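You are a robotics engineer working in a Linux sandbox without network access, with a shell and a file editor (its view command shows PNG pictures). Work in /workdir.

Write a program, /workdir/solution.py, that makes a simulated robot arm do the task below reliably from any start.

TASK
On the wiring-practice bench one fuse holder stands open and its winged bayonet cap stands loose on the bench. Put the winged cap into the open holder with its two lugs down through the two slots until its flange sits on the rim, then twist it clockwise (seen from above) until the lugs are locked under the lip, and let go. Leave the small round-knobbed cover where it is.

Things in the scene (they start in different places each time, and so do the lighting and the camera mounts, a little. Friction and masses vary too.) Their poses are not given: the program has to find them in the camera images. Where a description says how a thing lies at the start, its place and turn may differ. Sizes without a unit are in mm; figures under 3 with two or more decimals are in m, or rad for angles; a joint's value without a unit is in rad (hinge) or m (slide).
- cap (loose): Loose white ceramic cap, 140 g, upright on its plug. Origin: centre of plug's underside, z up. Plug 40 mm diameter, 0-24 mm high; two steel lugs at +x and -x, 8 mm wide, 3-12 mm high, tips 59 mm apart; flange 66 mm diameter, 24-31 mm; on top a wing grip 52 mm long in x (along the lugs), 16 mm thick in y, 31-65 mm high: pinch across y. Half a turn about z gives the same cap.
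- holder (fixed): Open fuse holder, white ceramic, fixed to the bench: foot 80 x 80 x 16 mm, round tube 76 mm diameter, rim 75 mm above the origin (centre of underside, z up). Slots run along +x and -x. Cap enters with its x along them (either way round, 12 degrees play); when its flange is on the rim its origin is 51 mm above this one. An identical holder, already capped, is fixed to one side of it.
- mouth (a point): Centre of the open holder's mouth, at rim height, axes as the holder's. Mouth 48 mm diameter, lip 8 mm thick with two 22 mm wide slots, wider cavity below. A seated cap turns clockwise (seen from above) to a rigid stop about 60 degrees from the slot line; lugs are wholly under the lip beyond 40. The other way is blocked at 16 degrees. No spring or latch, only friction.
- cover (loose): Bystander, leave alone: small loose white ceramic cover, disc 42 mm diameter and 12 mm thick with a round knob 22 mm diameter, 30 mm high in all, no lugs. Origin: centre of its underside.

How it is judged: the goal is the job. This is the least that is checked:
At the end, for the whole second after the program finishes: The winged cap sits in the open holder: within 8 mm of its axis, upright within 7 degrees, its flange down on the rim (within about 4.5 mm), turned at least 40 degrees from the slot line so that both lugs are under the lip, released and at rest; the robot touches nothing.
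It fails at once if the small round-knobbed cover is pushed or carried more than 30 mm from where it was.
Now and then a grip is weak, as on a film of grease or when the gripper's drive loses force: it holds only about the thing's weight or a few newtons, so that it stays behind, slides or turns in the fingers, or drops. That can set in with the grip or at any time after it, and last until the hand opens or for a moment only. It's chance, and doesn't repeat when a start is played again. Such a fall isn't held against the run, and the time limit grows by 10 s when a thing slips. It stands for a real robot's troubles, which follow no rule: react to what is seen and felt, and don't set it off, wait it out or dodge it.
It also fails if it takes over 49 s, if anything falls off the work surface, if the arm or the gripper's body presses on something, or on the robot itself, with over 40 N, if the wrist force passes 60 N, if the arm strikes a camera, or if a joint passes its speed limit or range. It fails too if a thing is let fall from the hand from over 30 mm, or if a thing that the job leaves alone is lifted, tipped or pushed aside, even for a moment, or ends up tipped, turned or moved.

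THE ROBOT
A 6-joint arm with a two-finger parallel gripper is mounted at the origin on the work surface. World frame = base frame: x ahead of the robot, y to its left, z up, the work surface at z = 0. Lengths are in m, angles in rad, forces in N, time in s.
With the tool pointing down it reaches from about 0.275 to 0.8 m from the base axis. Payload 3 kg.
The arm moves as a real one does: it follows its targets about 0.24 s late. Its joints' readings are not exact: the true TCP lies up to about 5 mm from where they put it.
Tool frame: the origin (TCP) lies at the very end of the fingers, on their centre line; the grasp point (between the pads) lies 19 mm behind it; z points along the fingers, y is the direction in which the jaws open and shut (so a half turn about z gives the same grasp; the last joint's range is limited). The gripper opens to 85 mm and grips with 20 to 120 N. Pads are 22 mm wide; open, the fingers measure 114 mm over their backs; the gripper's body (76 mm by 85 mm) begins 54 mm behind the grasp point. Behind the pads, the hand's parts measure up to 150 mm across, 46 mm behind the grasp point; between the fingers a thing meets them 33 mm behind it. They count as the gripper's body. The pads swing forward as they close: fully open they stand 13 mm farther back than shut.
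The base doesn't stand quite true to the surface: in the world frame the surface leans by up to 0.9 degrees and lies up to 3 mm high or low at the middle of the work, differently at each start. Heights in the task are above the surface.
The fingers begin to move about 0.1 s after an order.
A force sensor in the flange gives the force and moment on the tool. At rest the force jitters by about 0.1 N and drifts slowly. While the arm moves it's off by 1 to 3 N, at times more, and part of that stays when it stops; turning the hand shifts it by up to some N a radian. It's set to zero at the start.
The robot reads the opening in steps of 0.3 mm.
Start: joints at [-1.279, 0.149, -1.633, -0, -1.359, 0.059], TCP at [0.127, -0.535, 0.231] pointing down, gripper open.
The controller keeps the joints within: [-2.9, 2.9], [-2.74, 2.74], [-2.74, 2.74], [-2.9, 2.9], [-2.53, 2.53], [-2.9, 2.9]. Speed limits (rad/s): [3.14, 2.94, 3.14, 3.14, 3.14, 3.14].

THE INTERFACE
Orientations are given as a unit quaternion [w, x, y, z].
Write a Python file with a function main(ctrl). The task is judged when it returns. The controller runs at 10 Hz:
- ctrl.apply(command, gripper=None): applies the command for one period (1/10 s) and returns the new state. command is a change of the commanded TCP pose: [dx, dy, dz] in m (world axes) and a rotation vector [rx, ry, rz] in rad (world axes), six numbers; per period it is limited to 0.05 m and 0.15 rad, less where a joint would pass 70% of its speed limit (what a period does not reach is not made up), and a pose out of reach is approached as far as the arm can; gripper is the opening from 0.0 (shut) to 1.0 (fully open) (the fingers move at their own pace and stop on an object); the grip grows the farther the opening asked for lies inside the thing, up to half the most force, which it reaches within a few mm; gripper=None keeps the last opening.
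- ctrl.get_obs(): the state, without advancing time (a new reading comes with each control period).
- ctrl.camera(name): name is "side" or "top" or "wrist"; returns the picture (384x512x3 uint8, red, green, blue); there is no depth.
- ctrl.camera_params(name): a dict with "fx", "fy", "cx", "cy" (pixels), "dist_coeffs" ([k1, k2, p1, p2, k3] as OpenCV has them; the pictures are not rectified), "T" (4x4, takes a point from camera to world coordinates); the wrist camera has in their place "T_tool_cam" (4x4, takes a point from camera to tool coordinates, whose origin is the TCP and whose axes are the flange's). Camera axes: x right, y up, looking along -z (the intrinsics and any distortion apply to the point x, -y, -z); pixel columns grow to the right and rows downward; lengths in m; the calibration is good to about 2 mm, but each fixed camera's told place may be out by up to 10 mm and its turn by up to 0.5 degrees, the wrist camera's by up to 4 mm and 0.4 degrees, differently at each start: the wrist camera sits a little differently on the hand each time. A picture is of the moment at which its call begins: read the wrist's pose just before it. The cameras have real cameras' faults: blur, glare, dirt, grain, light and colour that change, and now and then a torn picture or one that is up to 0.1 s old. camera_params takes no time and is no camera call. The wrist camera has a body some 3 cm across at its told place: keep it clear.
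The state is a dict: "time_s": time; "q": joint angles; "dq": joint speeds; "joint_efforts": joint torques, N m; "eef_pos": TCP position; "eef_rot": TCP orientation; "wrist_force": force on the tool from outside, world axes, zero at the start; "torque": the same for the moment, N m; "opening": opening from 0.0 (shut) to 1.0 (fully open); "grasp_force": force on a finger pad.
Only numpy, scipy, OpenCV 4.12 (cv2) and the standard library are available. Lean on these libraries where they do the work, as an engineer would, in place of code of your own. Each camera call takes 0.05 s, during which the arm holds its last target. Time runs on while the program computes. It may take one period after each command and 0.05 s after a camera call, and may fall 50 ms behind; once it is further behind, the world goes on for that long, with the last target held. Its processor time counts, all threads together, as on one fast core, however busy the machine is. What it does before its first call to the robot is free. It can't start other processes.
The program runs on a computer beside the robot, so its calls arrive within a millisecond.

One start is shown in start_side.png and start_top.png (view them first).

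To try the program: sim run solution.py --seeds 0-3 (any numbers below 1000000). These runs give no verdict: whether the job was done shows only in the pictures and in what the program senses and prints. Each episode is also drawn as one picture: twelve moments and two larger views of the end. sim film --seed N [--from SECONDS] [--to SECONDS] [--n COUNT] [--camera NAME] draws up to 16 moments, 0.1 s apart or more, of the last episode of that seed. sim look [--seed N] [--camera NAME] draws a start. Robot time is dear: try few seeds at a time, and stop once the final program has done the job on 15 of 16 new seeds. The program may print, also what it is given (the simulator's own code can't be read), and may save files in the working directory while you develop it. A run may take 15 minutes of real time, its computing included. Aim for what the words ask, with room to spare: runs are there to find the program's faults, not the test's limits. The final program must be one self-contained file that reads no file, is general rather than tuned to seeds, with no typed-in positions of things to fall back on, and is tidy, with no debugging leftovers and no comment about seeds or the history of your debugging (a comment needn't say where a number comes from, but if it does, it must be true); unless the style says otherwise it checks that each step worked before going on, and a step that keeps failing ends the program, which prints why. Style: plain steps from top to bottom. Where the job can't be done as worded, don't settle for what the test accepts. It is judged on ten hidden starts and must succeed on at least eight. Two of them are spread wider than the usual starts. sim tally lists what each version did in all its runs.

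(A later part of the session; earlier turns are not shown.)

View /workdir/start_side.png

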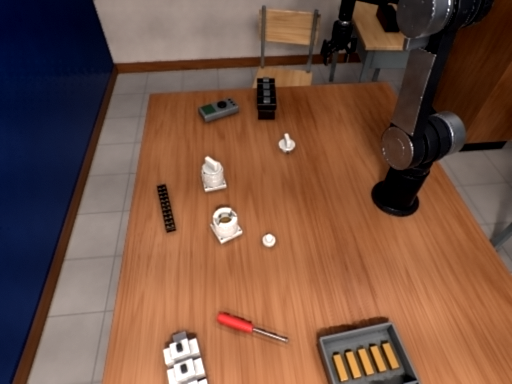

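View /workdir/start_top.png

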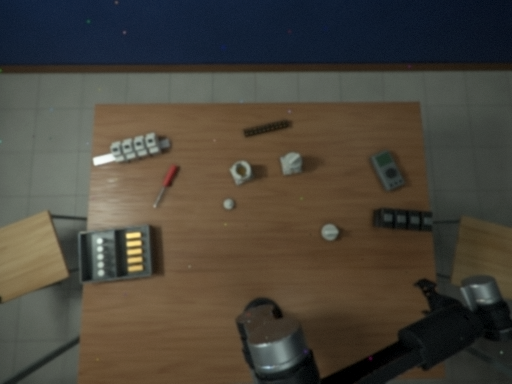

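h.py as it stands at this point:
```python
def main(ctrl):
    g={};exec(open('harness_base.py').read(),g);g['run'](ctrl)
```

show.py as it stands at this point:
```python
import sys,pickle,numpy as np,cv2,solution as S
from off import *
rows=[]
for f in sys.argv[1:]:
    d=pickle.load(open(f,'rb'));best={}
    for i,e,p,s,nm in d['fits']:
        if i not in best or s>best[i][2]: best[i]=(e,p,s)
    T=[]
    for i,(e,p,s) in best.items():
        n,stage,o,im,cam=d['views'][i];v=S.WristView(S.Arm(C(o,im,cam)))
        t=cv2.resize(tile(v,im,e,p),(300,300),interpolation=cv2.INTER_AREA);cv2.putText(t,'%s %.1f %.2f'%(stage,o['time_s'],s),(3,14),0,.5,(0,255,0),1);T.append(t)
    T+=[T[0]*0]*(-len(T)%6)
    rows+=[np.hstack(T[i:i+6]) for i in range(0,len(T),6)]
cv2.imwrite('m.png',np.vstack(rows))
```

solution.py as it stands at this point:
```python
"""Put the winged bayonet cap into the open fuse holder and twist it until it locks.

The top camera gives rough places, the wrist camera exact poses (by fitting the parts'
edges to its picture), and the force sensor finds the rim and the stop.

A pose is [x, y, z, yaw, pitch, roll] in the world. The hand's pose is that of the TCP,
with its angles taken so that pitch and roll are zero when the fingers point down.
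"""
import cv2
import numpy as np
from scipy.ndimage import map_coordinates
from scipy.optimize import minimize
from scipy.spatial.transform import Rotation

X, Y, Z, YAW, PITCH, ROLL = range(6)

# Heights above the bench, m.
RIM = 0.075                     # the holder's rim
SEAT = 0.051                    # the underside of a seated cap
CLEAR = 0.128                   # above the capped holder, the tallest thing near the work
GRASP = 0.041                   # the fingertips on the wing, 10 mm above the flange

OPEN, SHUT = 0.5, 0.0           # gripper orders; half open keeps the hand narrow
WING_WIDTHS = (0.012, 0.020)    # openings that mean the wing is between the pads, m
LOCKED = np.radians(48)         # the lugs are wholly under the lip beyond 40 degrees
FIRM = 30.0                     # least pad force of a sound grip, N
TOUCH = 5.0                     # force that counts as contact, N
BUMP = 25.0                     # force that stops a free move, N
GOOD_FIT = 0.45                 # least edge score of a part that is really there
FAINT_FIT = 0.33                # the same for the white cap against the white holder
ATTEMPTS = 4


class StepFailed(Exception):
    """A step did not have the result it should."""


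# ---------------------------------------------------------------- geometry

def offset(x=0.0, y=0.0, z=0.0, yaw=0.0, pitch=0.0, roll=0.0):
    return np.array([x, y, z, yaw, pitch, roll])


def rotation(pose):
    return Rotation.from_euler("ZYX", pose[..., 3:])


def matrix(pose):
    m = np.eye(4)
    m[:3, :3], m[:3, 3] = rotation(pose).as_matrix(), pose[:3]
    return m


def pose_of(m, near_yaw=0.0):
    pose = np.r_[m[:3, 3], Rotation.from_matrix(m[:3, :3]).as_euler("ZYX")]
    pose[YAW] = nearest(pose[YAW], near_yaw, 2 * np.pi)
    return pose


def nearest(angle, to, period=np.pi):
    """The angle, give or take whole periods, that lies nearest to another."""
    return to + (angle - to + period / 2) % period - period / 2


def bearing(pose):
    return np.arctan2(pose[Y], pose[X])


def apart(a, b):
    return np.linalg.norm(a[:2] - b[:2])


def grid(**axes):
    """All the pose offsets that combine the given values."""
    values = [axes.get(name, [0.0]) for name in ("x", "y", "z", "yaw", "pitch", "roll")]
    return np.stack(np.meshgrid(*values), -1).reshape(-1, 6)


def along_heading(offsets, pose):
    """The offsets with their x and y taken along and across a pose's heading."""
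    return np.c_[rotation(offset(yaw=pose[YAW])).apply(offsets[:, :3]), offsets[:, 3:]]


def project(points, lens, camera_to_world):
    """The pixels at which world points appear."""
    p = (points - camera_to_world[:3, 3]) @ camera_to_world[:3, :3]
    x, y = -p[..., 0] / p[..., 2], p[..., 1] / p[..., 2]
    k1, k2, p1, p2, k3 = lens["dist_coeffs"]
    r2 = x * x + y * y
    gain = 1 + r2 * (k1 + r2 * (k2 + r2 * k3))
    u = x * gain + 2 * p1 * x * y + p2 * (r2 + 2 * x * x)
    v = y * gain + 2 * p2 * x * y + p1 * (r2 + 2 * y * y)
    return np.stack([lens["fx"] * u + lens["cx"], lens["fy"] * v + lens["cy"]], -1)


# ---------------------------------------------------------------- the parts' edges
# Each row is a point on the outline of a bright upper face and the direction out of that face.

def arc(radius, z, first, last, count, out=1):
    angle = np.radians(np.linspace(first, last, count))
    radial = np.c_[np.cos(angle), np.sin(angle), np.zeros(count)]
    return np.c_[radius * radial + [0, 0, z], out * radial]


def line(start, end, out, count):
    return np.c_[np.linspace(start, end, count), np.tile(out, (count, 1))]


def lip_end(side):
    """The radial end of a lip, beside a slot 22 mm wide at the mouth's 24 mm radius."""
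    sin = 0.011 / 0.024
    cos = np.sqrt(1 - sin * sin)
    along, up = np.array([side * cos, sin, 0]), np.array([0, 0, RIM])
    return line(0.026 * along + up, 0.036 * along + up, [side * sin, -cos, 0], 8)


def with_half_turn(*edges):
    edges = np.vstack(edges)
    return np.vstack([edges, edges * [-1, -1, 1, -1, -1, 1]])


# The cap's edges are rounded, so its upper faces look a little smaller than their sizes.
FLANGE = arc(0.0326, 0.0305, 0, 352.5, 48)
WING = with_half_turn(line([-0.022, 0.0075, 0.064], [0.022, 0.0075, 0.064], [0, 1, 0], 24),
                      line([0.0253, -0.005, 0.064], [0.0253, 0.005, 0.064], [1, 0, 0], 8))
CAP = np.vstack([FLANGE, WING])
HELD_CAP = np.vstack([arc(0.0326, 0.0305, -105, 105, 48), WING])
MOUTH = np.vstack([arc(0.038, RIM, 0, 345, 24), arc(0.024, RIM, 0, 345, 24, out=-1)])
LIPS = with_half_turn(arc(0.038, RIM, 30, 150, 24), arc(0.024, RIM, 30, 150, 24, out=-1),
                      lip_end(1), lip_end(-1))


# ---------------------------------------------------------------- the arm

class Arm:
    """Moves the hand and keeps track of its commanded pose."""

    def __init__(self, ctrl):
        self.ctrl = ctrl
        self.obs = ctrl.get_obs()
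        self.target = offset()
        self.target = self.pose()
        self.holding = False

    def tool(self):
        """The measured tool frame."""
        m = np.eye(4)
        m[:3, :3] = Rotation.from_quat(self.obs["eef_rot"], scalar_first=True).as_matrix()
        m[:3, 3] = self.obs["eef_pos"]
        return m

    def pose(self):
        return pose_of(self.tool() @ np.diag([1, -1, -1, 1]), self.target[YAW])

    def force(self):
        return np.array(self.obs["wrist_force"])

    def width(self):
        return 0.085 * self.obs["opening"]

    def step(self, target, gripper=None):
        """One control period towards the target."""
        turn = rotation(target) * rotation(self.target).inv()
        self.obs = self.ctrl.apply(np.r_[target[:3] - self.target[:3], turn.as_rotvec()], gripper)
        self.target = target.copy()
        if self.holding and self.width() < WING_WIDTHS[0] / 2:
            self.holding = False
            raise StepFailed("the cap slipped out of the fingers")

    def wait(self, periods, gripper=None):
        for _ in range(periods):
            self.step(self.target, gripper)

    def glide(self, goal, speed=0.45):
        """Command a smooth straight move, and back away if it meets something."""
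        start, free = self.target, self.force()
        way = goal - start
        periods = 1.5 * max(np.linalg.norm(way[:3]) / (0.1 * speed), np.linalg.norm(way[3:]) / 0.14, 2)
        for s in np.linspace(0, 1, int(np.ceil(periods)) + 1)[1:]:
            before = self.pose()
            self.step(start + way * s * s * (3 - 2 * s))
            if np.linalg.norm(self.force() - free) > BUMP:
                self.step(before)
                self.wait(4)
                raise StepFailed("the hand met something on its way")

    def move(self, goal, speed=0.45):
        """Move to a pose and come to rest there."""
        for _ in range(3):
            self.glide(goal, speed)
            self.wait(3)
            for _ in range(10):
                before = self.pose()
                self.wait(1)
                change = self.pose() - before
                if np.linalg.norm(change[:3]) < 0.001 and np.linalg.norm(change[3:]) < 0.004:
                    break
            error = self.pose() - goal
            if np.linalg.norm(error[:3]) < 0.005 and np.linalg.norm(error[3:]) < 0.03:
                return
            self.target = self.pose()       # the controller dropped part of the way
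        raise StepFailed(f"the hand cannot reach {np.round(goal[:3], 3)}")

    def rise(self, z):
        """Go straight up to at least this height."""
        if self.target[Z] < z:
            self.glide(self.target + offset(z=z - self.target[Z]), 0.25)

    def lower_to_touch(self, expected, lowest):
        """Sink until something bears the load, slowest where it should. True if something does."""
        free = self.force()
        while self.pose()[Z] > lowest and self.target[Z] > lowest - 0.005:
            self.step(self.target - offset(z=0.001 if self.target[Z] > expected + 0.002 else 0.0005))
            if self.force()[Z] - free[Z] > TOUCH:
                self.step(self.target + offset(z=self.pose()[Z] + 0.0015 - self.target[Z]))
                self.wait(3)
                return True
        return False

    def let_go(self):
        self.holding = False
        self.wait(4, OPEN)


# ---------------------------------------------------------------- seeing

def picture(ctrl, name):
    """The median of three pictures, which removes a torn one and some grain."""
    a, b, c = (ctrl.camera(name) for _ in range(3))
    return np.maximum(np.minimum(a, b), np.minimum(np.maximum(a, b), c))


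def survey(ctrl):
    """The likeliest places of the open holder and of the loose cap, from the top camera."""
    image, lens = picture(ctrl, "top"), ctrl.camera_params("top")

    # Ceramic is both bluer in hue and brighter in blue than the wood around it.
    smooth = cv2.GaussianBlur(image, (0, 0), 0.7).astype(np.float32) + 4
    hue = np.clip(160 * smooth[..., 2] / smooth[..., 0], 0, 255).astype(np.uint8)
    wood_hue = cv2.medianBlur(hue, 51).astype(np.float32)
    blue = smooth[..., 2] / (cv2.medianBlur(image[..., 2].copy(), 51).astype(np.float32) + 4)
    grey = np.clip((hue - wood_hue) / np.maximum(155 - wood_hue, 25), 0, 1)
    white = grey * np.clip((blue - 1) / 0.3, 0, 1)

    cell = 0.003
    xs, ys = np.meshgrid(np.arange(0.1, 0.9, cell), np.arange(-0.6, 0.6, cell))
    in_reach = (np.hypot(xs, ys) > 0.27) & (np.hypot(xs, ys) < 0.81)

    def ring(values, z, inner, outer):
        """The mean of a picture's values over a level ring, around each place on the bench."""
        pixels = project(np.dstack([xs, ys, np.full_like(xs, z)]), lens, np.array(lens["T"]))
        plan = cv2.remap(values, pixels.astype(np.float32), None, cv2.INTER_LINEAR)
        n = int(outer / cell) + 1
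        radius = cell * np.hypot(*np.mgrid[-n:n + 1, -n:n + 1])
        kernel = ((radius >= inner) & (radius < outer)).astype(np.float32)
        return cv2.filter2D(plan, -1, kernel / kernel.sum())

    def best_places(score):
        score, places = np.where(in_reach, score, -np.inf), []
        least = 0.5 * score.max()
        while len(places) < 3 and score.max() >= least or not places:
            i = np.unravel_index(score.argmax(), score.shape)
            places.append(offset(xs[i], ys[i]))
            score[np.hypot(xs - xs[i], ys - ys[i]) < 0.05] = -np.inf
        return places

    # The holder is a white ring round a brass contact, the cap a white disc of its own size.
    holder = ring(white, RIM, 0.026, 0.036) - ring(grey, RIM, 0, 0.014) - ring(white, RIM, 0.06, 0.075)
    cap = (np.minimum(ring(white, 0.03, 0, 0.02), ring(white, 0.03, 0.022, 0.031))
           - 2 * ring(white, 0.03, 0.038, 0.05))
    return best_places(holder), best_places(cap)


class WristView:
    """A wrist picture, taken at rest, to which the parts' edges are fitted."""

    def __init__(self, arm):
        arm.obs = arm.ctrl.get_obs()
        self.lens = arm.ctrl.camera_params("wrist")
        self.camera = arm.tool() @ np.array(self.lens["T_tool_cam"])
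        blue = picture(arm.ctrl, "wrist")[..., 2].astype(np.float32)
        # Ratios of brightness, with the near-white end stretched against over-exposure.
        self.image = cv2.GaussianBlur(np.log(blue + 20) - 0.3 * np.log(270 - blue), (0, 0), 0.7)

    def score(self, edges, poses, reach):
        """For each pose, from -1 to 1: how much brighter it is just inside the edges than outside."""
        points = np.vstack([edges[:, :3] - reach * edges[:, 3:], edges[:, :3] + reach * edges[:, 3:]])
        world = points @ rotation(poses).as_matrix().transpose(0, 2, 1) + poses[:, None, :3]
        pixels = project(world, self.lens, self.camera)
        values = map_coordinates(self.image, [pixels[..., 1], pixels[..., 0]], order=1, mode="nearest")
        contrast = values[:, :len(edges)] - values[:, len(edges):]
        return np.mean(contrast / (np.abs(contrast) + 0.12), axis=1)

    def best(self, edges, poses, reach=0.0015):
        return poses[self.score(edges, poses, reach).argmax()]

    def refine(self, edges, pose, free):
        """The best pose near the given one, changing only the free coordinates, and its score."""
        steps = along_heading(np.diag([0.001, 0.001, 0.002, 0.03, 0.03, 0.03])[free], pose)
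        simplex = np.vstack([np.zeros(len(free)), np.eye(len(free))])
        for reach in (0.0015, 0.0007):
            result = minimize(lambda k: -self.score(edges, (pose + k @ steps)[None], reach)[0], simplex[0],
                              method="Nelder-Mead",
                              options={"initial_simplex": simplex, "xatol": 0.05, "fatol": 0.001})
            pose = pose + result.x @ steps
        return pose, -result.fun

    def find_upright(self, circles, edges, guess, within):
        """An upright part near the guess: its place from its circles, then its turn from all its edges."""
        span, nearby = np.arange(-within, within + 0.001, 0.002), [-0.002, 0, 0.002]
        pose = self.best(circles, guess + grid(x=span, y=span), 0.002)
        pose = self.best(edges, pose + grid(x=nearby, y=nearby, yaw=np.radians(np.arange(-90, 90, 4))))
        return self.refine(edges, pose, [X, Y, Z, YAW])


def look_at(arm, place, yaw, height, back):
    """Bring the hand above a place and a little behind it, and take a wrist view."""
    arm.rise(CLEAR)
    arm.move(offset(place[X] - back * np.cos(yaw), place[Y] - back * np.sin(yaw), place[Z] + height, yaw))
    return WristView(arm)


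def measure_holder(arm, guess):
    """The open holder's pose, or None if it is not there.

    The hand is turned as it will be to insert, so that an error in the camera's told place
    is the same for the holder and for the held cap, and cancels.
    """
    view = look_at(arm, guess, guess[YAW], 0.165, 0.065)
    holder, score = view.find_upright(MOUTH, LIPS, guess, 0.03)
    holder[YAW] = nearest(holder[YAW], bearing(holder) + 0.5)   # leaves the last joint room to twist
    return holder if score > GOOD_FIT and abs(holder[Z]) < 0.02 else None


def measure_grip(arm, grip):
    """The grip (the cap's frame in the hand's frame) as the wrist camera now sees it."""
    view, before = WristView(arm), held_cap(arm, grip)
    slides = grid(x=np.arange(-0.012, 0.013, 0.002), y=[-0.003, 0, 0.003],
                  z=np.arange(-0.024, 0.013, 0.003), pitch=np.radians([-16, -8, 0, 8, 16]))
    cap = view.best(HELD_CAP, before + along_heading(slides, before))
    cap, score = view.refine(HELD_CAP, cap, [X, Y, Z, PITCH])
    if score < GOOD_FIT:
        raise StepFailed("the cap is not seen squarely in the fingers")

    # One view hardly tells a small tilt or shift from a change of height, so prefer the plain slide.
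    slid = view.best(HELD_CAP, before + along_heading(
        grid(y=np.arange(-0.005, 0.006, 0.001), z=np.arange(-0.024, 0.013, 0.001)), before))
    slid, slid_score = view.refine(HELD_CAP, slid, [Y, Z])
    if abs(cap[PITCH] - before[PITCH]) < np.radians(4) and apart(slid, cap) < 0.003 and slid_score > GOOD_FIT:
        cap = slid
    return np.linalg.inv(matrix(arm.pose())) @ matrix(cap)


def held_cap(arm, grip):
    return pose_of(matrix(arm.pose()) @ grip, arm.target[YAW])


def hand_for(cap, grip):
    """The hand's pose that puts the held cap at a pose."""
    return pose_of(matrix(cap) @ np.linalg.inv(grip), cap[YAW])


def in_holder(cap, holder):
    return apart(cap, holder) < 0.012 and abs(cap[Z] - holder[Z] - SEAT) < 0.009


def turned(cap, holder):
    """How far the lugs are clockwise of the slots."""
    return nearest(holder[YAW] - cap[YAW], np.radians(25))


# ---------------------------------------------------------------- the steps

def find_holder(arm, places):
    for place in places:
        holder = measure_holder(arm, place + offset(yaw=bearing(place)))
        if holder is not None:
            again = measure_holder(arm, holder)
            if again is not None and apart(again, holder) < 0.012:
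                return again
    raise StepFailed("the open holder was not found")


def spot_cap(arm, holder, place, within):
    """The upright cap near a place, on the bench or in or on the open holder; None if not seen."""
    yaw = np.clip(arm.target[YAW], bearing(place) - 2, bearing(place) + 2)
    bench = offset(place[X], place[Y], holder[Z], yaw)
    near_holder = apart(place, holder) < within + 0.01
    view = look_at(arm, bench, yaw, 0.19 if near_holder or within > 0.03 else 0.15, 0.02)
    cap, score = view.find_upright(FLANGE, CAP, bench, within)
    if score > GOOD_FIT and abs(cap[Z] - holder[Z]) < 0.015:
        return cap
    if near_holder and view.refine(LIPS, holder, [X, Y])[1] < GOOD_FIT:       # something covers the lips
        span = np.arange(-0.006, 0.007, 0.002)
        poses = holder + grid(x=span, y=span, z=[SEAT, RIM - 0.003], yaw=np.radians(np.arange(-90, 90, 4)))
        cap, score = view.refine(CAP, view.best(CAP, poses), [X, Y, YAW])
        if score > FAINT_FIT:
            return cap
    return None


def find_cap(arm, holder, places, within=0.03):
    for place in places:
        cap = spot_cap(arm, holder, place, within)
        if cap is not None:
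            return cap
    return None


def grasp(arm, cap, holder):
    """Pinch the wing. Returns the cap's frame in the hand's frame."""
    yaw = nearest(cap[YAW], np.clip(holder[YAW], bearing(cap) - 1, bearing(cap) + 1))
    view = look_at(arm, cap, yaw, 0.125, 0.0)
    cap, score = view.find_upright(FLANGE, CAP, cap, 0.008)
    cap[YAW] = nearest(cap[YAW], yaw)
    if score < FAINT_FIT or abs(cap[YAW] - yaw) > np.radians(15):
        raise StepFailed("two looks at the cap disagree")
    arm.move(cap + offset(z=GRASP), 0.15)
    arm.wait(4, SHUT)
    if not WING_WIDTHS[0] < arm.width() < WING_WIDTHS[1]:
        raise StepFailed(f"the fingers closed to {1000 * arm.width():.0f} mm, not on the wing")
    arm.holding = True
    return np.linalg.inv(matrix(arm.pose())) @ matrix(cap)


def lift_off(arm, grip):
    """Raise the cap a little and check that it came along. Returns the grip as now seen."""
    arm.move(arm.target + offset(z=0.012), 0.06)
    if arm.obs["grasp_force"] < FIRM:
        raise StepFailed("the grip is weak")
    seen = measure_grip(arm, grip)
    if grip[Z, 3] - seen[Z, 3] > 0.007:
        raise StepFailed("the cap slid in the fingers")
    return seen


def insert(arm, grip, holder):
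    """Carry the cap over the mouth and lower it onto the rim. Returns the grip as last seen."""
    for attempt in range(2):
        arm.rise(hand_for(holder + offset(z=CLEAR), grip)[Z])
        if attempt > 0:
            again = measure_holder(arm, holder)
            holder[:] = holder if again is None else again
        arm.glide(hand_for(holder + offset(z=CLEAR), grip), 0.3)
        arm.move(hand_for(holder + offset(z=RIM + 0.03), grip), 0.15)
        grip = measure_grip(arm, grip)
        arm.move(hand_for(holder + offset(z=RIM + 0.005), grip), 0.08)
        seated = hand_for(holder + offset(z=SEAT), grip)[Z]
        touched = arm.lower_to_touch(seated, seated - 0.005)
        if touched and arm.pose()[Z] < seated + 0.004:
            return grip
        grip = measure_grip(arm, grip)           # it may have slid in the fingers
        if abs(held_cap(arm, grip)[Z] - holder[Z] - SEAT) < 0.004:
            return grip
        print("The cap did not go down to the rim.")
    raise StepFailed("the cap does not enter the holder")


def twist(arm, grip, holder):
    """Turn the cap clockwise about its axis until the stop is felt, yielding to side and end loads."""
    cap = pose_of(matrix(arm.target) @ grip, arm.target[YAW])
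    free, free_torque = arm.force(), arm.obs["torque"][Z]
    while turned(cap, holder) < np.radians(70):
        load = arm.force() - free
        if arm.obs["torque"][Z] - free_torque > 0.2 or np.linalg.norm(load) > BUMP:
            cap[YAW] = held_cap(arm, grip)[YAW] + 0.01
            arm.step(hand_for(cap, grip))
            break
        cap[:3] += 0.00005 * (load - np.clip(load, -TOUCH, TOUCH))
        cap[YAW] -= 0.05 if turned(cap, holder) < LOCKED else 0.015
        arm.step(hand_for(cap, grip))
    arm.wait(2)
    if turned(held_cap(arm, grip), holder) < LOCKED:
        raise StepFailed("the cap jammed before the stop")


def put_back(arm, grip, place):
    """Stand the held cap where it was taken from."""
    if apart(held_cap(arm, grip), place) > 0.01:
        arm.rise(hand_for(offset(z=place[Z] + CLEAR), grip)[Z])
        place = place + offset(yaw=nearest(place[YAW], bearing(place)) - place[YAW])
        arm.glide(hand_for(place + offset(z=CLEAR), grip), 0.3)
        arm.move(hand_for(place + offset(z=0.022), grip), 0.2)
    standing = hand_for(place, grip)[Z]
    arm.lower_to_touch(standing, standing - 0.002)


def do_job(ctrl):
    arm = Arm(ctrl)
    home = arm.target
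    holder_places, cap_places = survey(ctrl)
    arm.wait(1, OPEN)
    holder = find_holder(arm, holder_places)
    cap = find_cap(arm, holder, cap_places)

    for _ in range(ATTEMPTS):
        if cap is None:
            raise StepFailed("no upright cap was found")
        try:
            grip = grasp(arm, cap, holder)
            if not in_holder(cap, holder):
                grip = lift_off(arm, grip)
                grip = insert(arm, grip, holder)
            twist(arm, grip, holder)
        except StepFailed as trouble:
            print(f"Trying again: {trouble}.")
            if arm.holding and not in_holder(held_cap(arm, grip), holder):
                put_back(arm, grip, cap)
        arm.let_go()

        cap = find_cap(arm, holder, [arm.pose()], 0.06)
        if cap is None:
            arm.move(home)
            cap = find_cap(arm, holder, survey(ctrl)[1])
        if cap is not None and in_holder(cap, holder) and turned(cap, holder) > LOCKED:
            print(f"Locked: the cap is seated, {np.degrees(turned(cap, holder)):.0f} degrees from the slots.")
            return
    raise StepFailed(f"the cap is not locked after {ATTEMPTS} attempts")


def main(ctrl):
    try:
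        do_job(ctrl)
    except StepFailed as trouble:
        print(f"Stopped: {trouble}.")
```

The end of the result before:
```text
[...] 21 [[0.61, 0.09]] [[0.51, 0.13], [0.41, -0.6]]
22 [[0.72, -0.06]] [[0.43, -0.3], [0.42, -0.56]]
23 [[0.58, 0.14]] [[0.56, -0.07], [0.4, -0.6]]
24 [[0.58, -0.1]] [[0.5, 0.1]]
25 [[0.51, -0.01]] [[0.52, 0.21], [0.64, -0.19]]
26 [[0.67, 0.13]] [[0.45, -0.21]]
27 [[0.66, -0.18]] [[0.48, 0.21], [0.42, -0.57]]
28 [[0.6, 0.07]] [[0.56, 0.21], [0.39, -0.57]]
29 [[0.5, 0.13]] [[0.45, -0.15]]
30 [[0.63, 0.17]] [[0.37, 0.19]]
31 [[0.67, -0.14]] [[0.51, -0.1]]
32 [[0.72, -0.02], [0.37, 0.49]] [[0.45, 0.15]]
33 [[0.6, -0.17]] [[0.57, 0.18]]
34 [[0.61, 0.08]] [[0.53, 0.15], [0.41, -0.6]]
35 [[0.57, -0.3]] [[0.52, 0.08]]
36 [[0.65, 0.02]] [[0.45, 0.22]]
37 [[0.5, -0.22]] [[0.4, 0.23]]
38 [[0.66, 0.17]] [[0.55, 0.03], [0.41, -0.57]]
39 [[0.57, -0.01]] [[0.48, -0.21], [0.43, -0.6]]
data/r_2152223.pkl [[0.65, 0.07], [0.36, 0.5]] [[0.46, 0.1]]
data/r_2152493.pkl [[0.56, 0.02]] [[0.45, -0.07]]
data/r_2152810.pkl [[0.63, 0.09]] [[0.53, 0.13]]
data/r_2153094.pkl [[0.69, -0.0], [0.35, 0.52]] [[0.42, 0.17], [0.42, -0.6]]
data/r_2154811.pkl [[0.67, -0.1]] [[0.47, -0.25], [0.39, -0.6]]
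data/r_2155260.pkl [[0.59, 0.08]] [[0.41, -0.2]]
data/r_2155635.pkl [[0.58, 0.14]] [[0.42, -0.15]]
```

```bash
cd /workdir; sed -i 's/np.arange(-0.6, 0.6, cell)/np.arange(-0.48, 0.48, cell)/' solution.py; sim run h.py --seeds 100-107 > o.txt; grep -v "LIPS\|find_holder\|HELD" o.txt
```

```text
seed 100: ran (25.32 s, 0.62 s of it while the program computed)
  peaks (forces smoothed over 0.04 s; joint_speed as a share of its limit): {'wrist_N': 12.4, 'joint_speed': 0.42}
  printed:
        6.3 ['CAP'] [470.3  97.   -3.7 -83.9   0.    0. ] 0.65
      find_cap 4.8-6.3 
        8.1 ['CAP'] [471.6  97.7  -0.1 -83.1   0.    0. ] 0.75
      grasp 6.3-9.8 
      measure_grip 10.8-11.1 [ -0.6   0.2 -42.1   0.    0.1  -0. ]
      lift_off 9.8-11.1 
      measure_grip 14.0-14.2 [ -0.6   0.  -41.2   0.    0.1  -0. ]
      lower_to_touch 15.1-19.1 True z-expected -0.5
      insert 11.1-19.1 
      twist 19.1-22.0 
        24.0 ['CAP'] [687.5  28.1  50.6 -80.8   0.    0. ] 0.64
      find_cap 22.4-24.0 
    Locked: the cap is seated, 53 degrees from the slots.
    data/r_2157245.pkl
seed 101: ran (23.27 s, 0.77 s of it while the program computed)
  peaks (forces smoothed over 0.04 s; joint_speed as a share of its limit): {'wrist_N': 12.48, 'joint_speed': 0.32}
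  printed:
        5.8 ['CAP'] [ 499.5 -146.1    1.3  -13.     0.     0. ] 0.75
      find_cap 4.4-5.8 
        7.0 ['CAP'] [ 499.4 -146.5    1.7  -12.9    0.     0. ] 0.77
      grasp 5.8-8.7 
      measure_grip 9.7-10.0 [ -0.4  -0.6 -43.2  -0.    0.1  -0. ]
      lift_off 8.7-10.0 
      measure_grip 12.6-12.9 [ -0.4  -0.7 -42.6  -0.    0.1  -0. ]
      lower_to_touch 13.8-17.6 True z-expected 0.7
      insert 10.0-17.6 
      twist 17.6-20.1 
        22.0 ['CAP'] [620.9  -5.8  52.5 -44.2   0.    0. ] 0.62
      find_cap 20.5-22.0 
    Locked: the cap is seated, 49 degrees from the slots.
    data/r_2157231.pkl
seed 102: ran (33.88 s, 0.78 s of it while the program computed)
  peaks (forces smoothed over 0.04 s; joint_speed as a share of its limit): {'wrist_N': 17.91, 'joint_speed': 0.38}
  printed:
        6.4 ['CAP'] [470.2   2.8  -5.4  29.9   0.    0. ] 0.63
      find_cap 4.9-6.4 
        8.0 ['CAP'] [470.3   4.2  -4.6  29.5   0.    0. ] 0.65
      grasp 6.4-9.7 
    Trying again: the grip is weak.
      lower_to_touch 10.6-12.8 False z-expected -2.4
      put_back 10.6-12.8 
        14.9 ['CAP'] [470.8   3.6  -5.4  31.4   0.    0. ] 0.71
      find_cap 13.2-14.9 
        16.1 ['CAP'] [471.6   3.9  -3.9  30.9   0.    0. ] 0.65
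      grasp 14.9-17.8 
      measure_grip 18.8-19.0 [ -0.2   0.6 -43.1  -0.    0.1   0.1]
      lift_off 17.8-19.0 
      measure_grip 21.9-22.2 [ -0.2   0.8 -42.4  -0.    0.1   0.1]
      lower_to_touch 23.1-27.2 True z-expected -0.4
      insert 19.0-27.2 
      twist 27.2-30.6 
        32.6 ['CAP'] [688.   84.7  48.3 -69.1   0.    0. ] 0.53
      find_cap 31.0-32.6 
    Locked: the cap is seated, 58 degrees from the slots.
    data/r_2157372.pkl
seed 103: ran (25.73 s, 0.73 s of it while the program computed)
  peaks (forces smoothed over 0.04 s; joint_speed as a share of its limit): {'wrist_N': 13.37, 'joint_speed': 0.42}
  printed:
        6.4 ['CAP'] [481.6 101.5  -3.3  82.2   0.    0. ] 0.67
      find_cap 4.6-6.4 
        8.4 ['CAP'] [485.2 105.    2.   80.8   0.    0. ] 0.72
      grasp 6.4-10.1 
      measure_grip 11.1-11.4 [  0.   -2.2 -43.7   0.    0.1   0. ]
      lift_off 10.1-11.4 
      measure_grip 14.5-14.7 [ -3.5  -2.1 -46.1   0.    1.7   0. ]
      lower_to_touch 15.6-19.4 True z-expected 0.5
      insert 11.4-19.4 
      twist 19.4-22.3 
        24.4 ['CAP'] [ 640.2 -157.4   49.4  -34.     0.     0. ] 0.56
      find_cap 22.7-24.4 
    Locked: the cap is seated, 55 degrees from the slots.
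    data/r_2157254.pkl
seed 104: ran (25.27 s, 0.47 s of it while the program computed)
  peaks (forces smoothed over 0.04 s; joint_speed as a share of its limit): {'wrist_N': 16.61, 'joint_speed': 0.36}
  printed:
        6.7 ['CAP'] [537.3  75.1   2.5 -54.8   0.    0. ] 0.69
      find_cap 5.2-6.7 
        8.1 ['CAP'] [537.4  74.5   2.1 -56.4   0.    0. ] 0.76
      grasp 6.7-9.8 
      measure_grip 10.8-11.1 [ -0.5   1.  -42.6   0.    0.1  -0. ]
      lift_off 9.8-11.1 
      measure_grip 13.7-13.9 [ -0.5   0.6 -41.4   0.    0.1  -0. ]
      lower_to_touch 14.8-18.6 True z-expected 1.9
      insert 11.1-18.6 
      twist 18.6-22.1 
        24.0 ['CAP'] [700.5 146.4  51.4 -80.1   0.    0. ] 0.7
      find_cap 22.4-24.0 
    Locked: the cap is seated, 58 degrees from the slots.
    data/r_2157520.pkl
seed 105: ran (25.87 s, 0.88 s of it while the program computed)
  peaks (forces smoothed over 0.04 s; joint_speed as a share of its limit): {'wrist_N': 13.99, 'joint_speed': 0.34}
  printed:
        7.3 ['CAP'] [ 489.6 -147.3    5.4  -16.9    0.     0. ] 0.77
      find_cap 5.2-7.3 
        8.4 ['CAP'] [ 488.4 -148.7    5.7  -17.8    0.     0. ] 0.74
      grasp 7.3-10.1 
      measure_grip 11.1-11.5 [ -0.5  -3.8 -43.8  -0.    0.1   0. ]
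      lift_off 10.1-11.5 
      measure_grip 15.1-15.4 [ -0.5  -3.9 -41.1  -0.    0.1   0. ]
      lower_to_touch 16.4-19.8 True z-expected 3.0
      insert 11.5-19.8 
      twist 19.8-22.5 
        24.6 ['CAP'] [675.3 216.5  53.1 -52.3   0.    0. ] 0.7
      find_cap 22.9-24.6 
    Locked: the cap is seated, 52 degrees from the slots.
    data/r_2157546.pkl
seed 106: ran (31.87 s, 0.47 s of it while the program computed)
  peaks (forces smoothed over 0.04 s; joint_speed as a share of its limit): {'wrist_N': 17.16, 'joint_speed': 0.33}
  printed:
        5.4 ['CAP'] [ 553.6 -248.    -1.1  -28.7    0.     0. ] 0.78
      find_cap 4.0-5.4 
        6.7 ['CAP'] [ 552.9 -249.    -1.3  -28.9    0.     0. ] 0.73
      grasp 5.4-8.4 
    Trying again: the grip is weak.
      lower_to_touch 9.4-11.5 False z-expected -2.4
      put_back 9.4-11.5 
        13.7 ['CAP'] [ 553.3 -250.7    1.2  -29.4    0.     0. ] 0.74
      find_cap 11.9-13.7 
        14.8 ['CAP'] [ 552.8 -250.2   -1.5  -29.4    0.     0. ] 0.74
      grasp 13.7-16.5 
      measure_grip 17.5-17.8 [ -0.6  -0.5 -41.8   0.    0.1  -0. ]
      lift_off 16.5-17.8 
      measure_grip 20.3-20.5 [ -0.6  -0.5 -41.5   0.    0.1  -0. ]
      lower_to_touch 21.4-25.6 True z-expected -1.5
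      insert 17.8-25.6 
      twist 25.6-28.7 
        30.4 ['CAP'] [587.2 -63.2   5.7 -58.6   0.    0. ] 0.4
        30.6 ['CAP'] [599.4 -84.6  53.4 -63.8   0.    0. ] 0.56
      find_cap 29.1-30.6 
    Locked: the cap is seated, 61 degrees from the slots.
    data/r_2157649.pkl
seed 107: ran (24.1 s, 0.7 s of it while the program computed)
  peaks (forces smoothed over 0.04 s; joint_speed as a share of its limit): {'wrist_N': 11.8, 'joint_speed': 0.38}
  printed:
        6.2 ['CAP'] [592.4 103.7  -5.4  25.    0.    0. ] 0.68
      find_cap 4.8-6.2 
        7.3 ['CAP'] [593.4 102.9  -2.8  22.    0.    0. ] 0.67
      grasp 6.2-9.1 
      measure_grip 10.1-10.3 [ -0.6  -1.3 -42.6  -0.1   0.1   0. ]
      lift_off 9.1-10.3 
      measure_grip 12.6-12.9 [ -0.6  -1.3 -39.4  -0.1   0.1   0. ]
      lower_to_touch 13.9-17.5 True z-expected 1.8
      insert 10.3-17.5 
      twist 17.5-20.9 
        22.6 ['CAP'] [551.6 241.2  -0.9 -46.4   0.    0. ] 0.37
        22.8 ['CAP'] [567.2 221.1  48.6 -46.2   0.    0. ] 0.51
      find_cap 21.3-22.8 
    Locked: the cap is seated, 60 degrees from the slots.
    data/r_2157662.pkl
seed 100 drawn, picture: /workdir/pics/film_21_100.png
seed 101 drawn, picture: /workdir/pics/film_21_101.png
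seed 102 drawn, picture: /workdir/pics/film_21_102.png
seed 103 drawn, picture: /workdir/pics/film_21_103.png
seed 104 drawn, picture: /workdir/pics/film_21_104.png
seed 105 drawn, picture: /workdir/pics/film_21_105.png
seed 106 drawn, picture: /workdir/pics/film_21_106.png
seed 107 drawn, picture: /workdir/pics/film_21_107.png
8 run
```

```bash
cd /workdir; python3 - <<'E'
import pickle,glob,numpy as np
np.set_printoptions(precision=2,suppress=True,linewidth=150)
from scipy.spatial.transform import Rotation as R
for n in (2157231,2157546,2157245):
  d=pickle.load(open(f'/workdir/data/r_{n}.pkl','rb'))
  H=[p for i,e,p,s,nm in d['fits'] if nm==['LIPS'] and s>.5][1]
  L=[(s,o) for s,c,g,o in d['log'] if s in('lower_to_touch','twist')]
  k=[i for i,l in enumerate(L) if l[0]=='twist'][0]
  print(n)
  for s,o in L[k-10:k:3]+L[k:k+15:3]+L[k+15:]: print(s[:5],round(o['time_s'],1),(o['eef_pos']-H[:3])*1e3,round(np.degrees(H[3])-R.from_quat(o['eef_rot'],scalar_first=True).as_euler('ZYX',degrees=True)[0],1),o['wrist_force'],o['torque'])
E
python3 show.py data/r_{2157231,2157546,2157245,2157254,2157662}.pkl
```

View /workdir/m.png

```text
2157231
lower 16.7 [ 0.29  0.4  96.52] -0.1 [-1.93 -3.2  -1.52] [ 0.05 -0.05 -0.16]
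lower 17.0 [ 0.34  0.45 94.82] -0.1 [-1.91 -3.32 -1.1 ] [ 0.05 -0.06 -0.17]
lower 17.3 [ 0.63  0.45 94.27] -0.1 [-4.26 -2.31  9.34] [-0.08  0.29 -0.21]
lower 17.6 [ 0.61  0.46 94.27] -0.1 [-4.27 -2.43  9.38] [-0.09  0.29 -0.22]
twist 17.7 [ 0.6   0.49 94.23] -0.1 [-4.23 -2.5   9.3 ] [-0.08  0.3  -0.22]
twist 18.0 [ 0.67  0.44 94.24] 5.1 [-1.4  -3.19  5.75] [-0.17 -0.33 -0.13]
twist 18.3 [ 0.62  0.42 94.2 ] 13.4 [-1.78 -2.09  4.56] [-0.14 -0.29 -0.12]
twist 18.6 [ 0.63  0.44 94.17] 21.9 [-1.63 -3.1   1.94] [-0.07 -0.21 -0.13]
twist 18.9 [ 0.62  0.46 94.19] 30.5 [-2.13 -1.65  0.61] [ 0.02 -0.16 -0.11]
twist 19.2 [ 0.58  0.46 94.15] 39.1 [-2.11 -1.32  0.99] [ 0.09 -0.12 -0.11]
twist 19.3 [ 0.59  0.51 94.17] 42.0 [-2.54 -0.64  1.57] [ 0.12 -0.1  -0.09]
twist 19.4 [ 0.61  0.51 94.18] 44.8 [-1.75  0.1   1.2 ] [ 0.18 -0.07 -0.06]
twist 19.5 [ 0.56  0.47 94.14] 47.0 [-1.98 -0.98  2.72] [ 0.17 -0.07 -0.07]
twist 19.6 [ 0.65  0.43 94.24] 48.6 [-1.56 -0.12  2.6 ] [ 0.2  -0.06 -0.05]
twist 19.7 [ 0.59  0.46 94.2 ] 49.9 [-2.44  0.53  2.58] [ 0.22 -0.06 -0.07]
twist 19.8 [ 0.62  0.46 94.09] 50.9 [-3.45  2.04 14.63] [0.61 0.   0.01]
twist 19.9 [ 0.65  0.19 94.09] 51.7 [-2.1   1.3  12.44] [ 0.58 -0.21  0.  ]
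twist 20.0 [ 0.65  0.24 94.1 ] 51.7 [-1.86  1.3  12.28] [ 0.6  -0.21 -0.03]
twist 20.1 [ 0.67  0.17 94.12] 51.2 [-1.18 -1.46 11.36] [ 0.12 -0.32 -0.14]
2157546
lower 18.9 [ 0.55  3.47 99.  ] -0.0 [-3.29 -1.23 -0.54] [ 0.02 -0.11 -0.12]
lower 19.2 [ 0.34  3.9  95.89] 0.0 [-3.64 -1.93 -0.94] [ 0.04 -0.08 -0.15]
lower 19.5 [ 0.72  3.97 95.09] 0.0 [-4.19 -2.51  5.13] [-0.27  0.25 -0.15]
lower 19.8 [ 0.78  4.03 95.11] 0.0 [-4.68 -2.2   5.55] [-0.27  0.27 -0.14]
twist 19.9 [ 0.78  4.03 95.07] 0.0 [-4.76 -2.33  5.53] [-0.25  0.28 -0.15]
twist 20.2 [ 0.83  3.99 95.1 ] 5.1 [-2.68 -2.8   5.51] [-0.33 -0.16 -0.08]
twist 20.5 [ 0.85  4.03 95.09] 13.3 [-1.36 -1.99  6.67] [-0.35 -0.16 -0.07]
twist 20.8 [ 0.9   3.97 95.  ] 21.8 [-3.08 -1.89 14.62] [-0.5   0.19 -0.04]
twist 21.1 [ 1.52  4.24 95.02] 30.4 [-2.38 -1.79 12.47] [-0.53  0.13 -0.06]
twist 21.4 [ 1.53  4.24 95.05] 39.0 [-0.28 -1.04 11.49] [-0.45  0.03  0.  ]
twist 21.5 [ 1.6   4.2  95.06] 41.8 [-1.2  -1.37 11.58] [-0.47  0.   -0.04]
twist 21.6 [ 1.63  4.3  95.07] 44.6 [-0.54 -0.95 10.77] [-0.45  0.03 -0.01]
twist 21.7 [ 1.71  4.33 95.1 ] 46.8 [-0.21 -0.93 10.6 ] [-0.46  0.01  0.02]
twist 21.8 [ 1.73  4.31 95.08] 48.3 [-0.89 -0.71 10.48] [-0.47  0.    0.  ]
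twist 21.9 [ 1.69  4.31 95.01] 49.5 [-0.15 -1.08 10.62] [-0.45  0.02  0.  ]
twist 22.0 [ 1.7   4.28 95.04] 50.5 [-0.23 -1.25 10.03] [-0.45  0.01  0.02]
twist 22.1 [ 1.75  4.29 95.07] 51.5 [ 0.01 -1.11 10.71] [-0.44  0.01  0.01]
twist 22.2 [ 1.62  4.24 95.06] 52.3 [-0.29 -1.33 11.43] [-0.56  0.22  0.12]
twist 22.3 [ 1.4   4.17 95.04] 53.1 [-1.64 -1.4  11.59] [-0.62  0.32  0.13]
twist 22.4 [ 1.37  4.19 95.03] 53.0 [-2.18 -1.64 11.95] [-0.63  0.42  0.03]
twist 22.5 [ 1.33  4.2  95.01] 52.4 [-2.45 -0.33 11.66] [-0.4   0.34 -0.09]
2157245
lower 18.2 [ 0.51 -0.48 93.98] 0.0 [ 1.38  1.58 -0.98] [ 0.02 -0.02 -0.01]
lower 18.5 [ 0.5  -0.5  92.42] 0.1 [ 1.25  1.05 -0.52] [ 0.01 -0.01 -0.  ]
lower 18.8 [ 0.67 -0.5  91.77] 0.1 [-0.86  1.07  6.82] [-0.11  0.51 -0.02]
lower 19.1 [ 0.61 -0.48 91.71] 0.1 [-0.65  0.85  6.88] [-0.12  0.5  -0.01]
twist 19.2 [ 0.62 -0.53 91.71] 0.1 [-0.21  0.64  6.34] [-0.2   0.42  0.01]
twist 19.5 [ 0.74 -0.87 91.82] 5.3 [ 1.28 -0.21  4.31] [-0.27  0.04  0.04]
twist 19.8 [ 0.71 -0.88 91.79] 13.5 [ 1.62 -0.63  4.74] [-0.29  0.02  0.03]
twist 20.1 [ 0.73 -0.82 91.79] 22.1 [ 0.74 -0.23  4.96] [-0.32  0.05  0.02]
twist 20.4 [ 0.73 -0.86 91.82] 30.7 [ 0.95 -0.88  5.09] [-0.32  0.05  0.04]
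twist 20.7 [ 0.72 -1.16 91.8 ] 39.3 [ 0.44 -0.32  2.98] [-0.21  0.07  0.05]
twist 20.8 [ 0.76 -1.19 91.84] 42.2 [ 0.84 -0.08  2.64] [-0.2   0.06  0.03]
twist 20.9 [ 0.76 -1.2  91.82] 45.0 [-0.09  0.11  2.76] [-0.21  0.06  0.01]
twist 21.0 [ 0.75 -1.16 91.83] 47.2 [ 0.12 -0.12  2.72] [-0.22  0.07  0.03]
twist 21.1 [ 0.77 -1.18 91.82] 48.7 [ 0.17 -0.89  2.96] [-0.23  0.06  0.04]
twist 21.2 [ 0.71 -1.15 91.81] 50.0 [ 0.94 -0.45  2.91] [-0.13 -0.06  0.03]
twist 21.3 [-0.06 -1.2  91.79] 51.0 [0.25 0.2  1.37] [-0.04 -0.03  0.01]
twist 21.4 [-0.43 -1.24 91.75] 51.9 [ 0.33  0.67 -0.63] [-0.03 -0.02 -0.  ]
twist 21.5 [-0.58 -1.3  91.78] 52.8 [ 1.04  0.65 -0.21] [-0.04 -0.21  0.04]
twist 21.6 [-0.49 -1.27 91.82] 53.7 [4.   0.32 0.63] [-0.05 -0.88  0.11]
twist 21.7 [-0.38 -1.24 91.87] 54.5 [7.45 0.13 1.29] [-0.06 -1.65  0.23]
twist 21.8 [-0.3  -1.24 91.88] 55.2 [11.11  0.04  1.79] [-0.06 -2.34  0.31]
twist 21.9 [-0.31 -1.25 91.89] 55.3 [11.26 -0.01  1.84] [-0.04 -2.37  0.3 ]
twist 22.0 [-0.34 -1.24 91.9 ] 54.8 [8.91 0.96 2.45] [ 0.14 -1.88  0.19]
```

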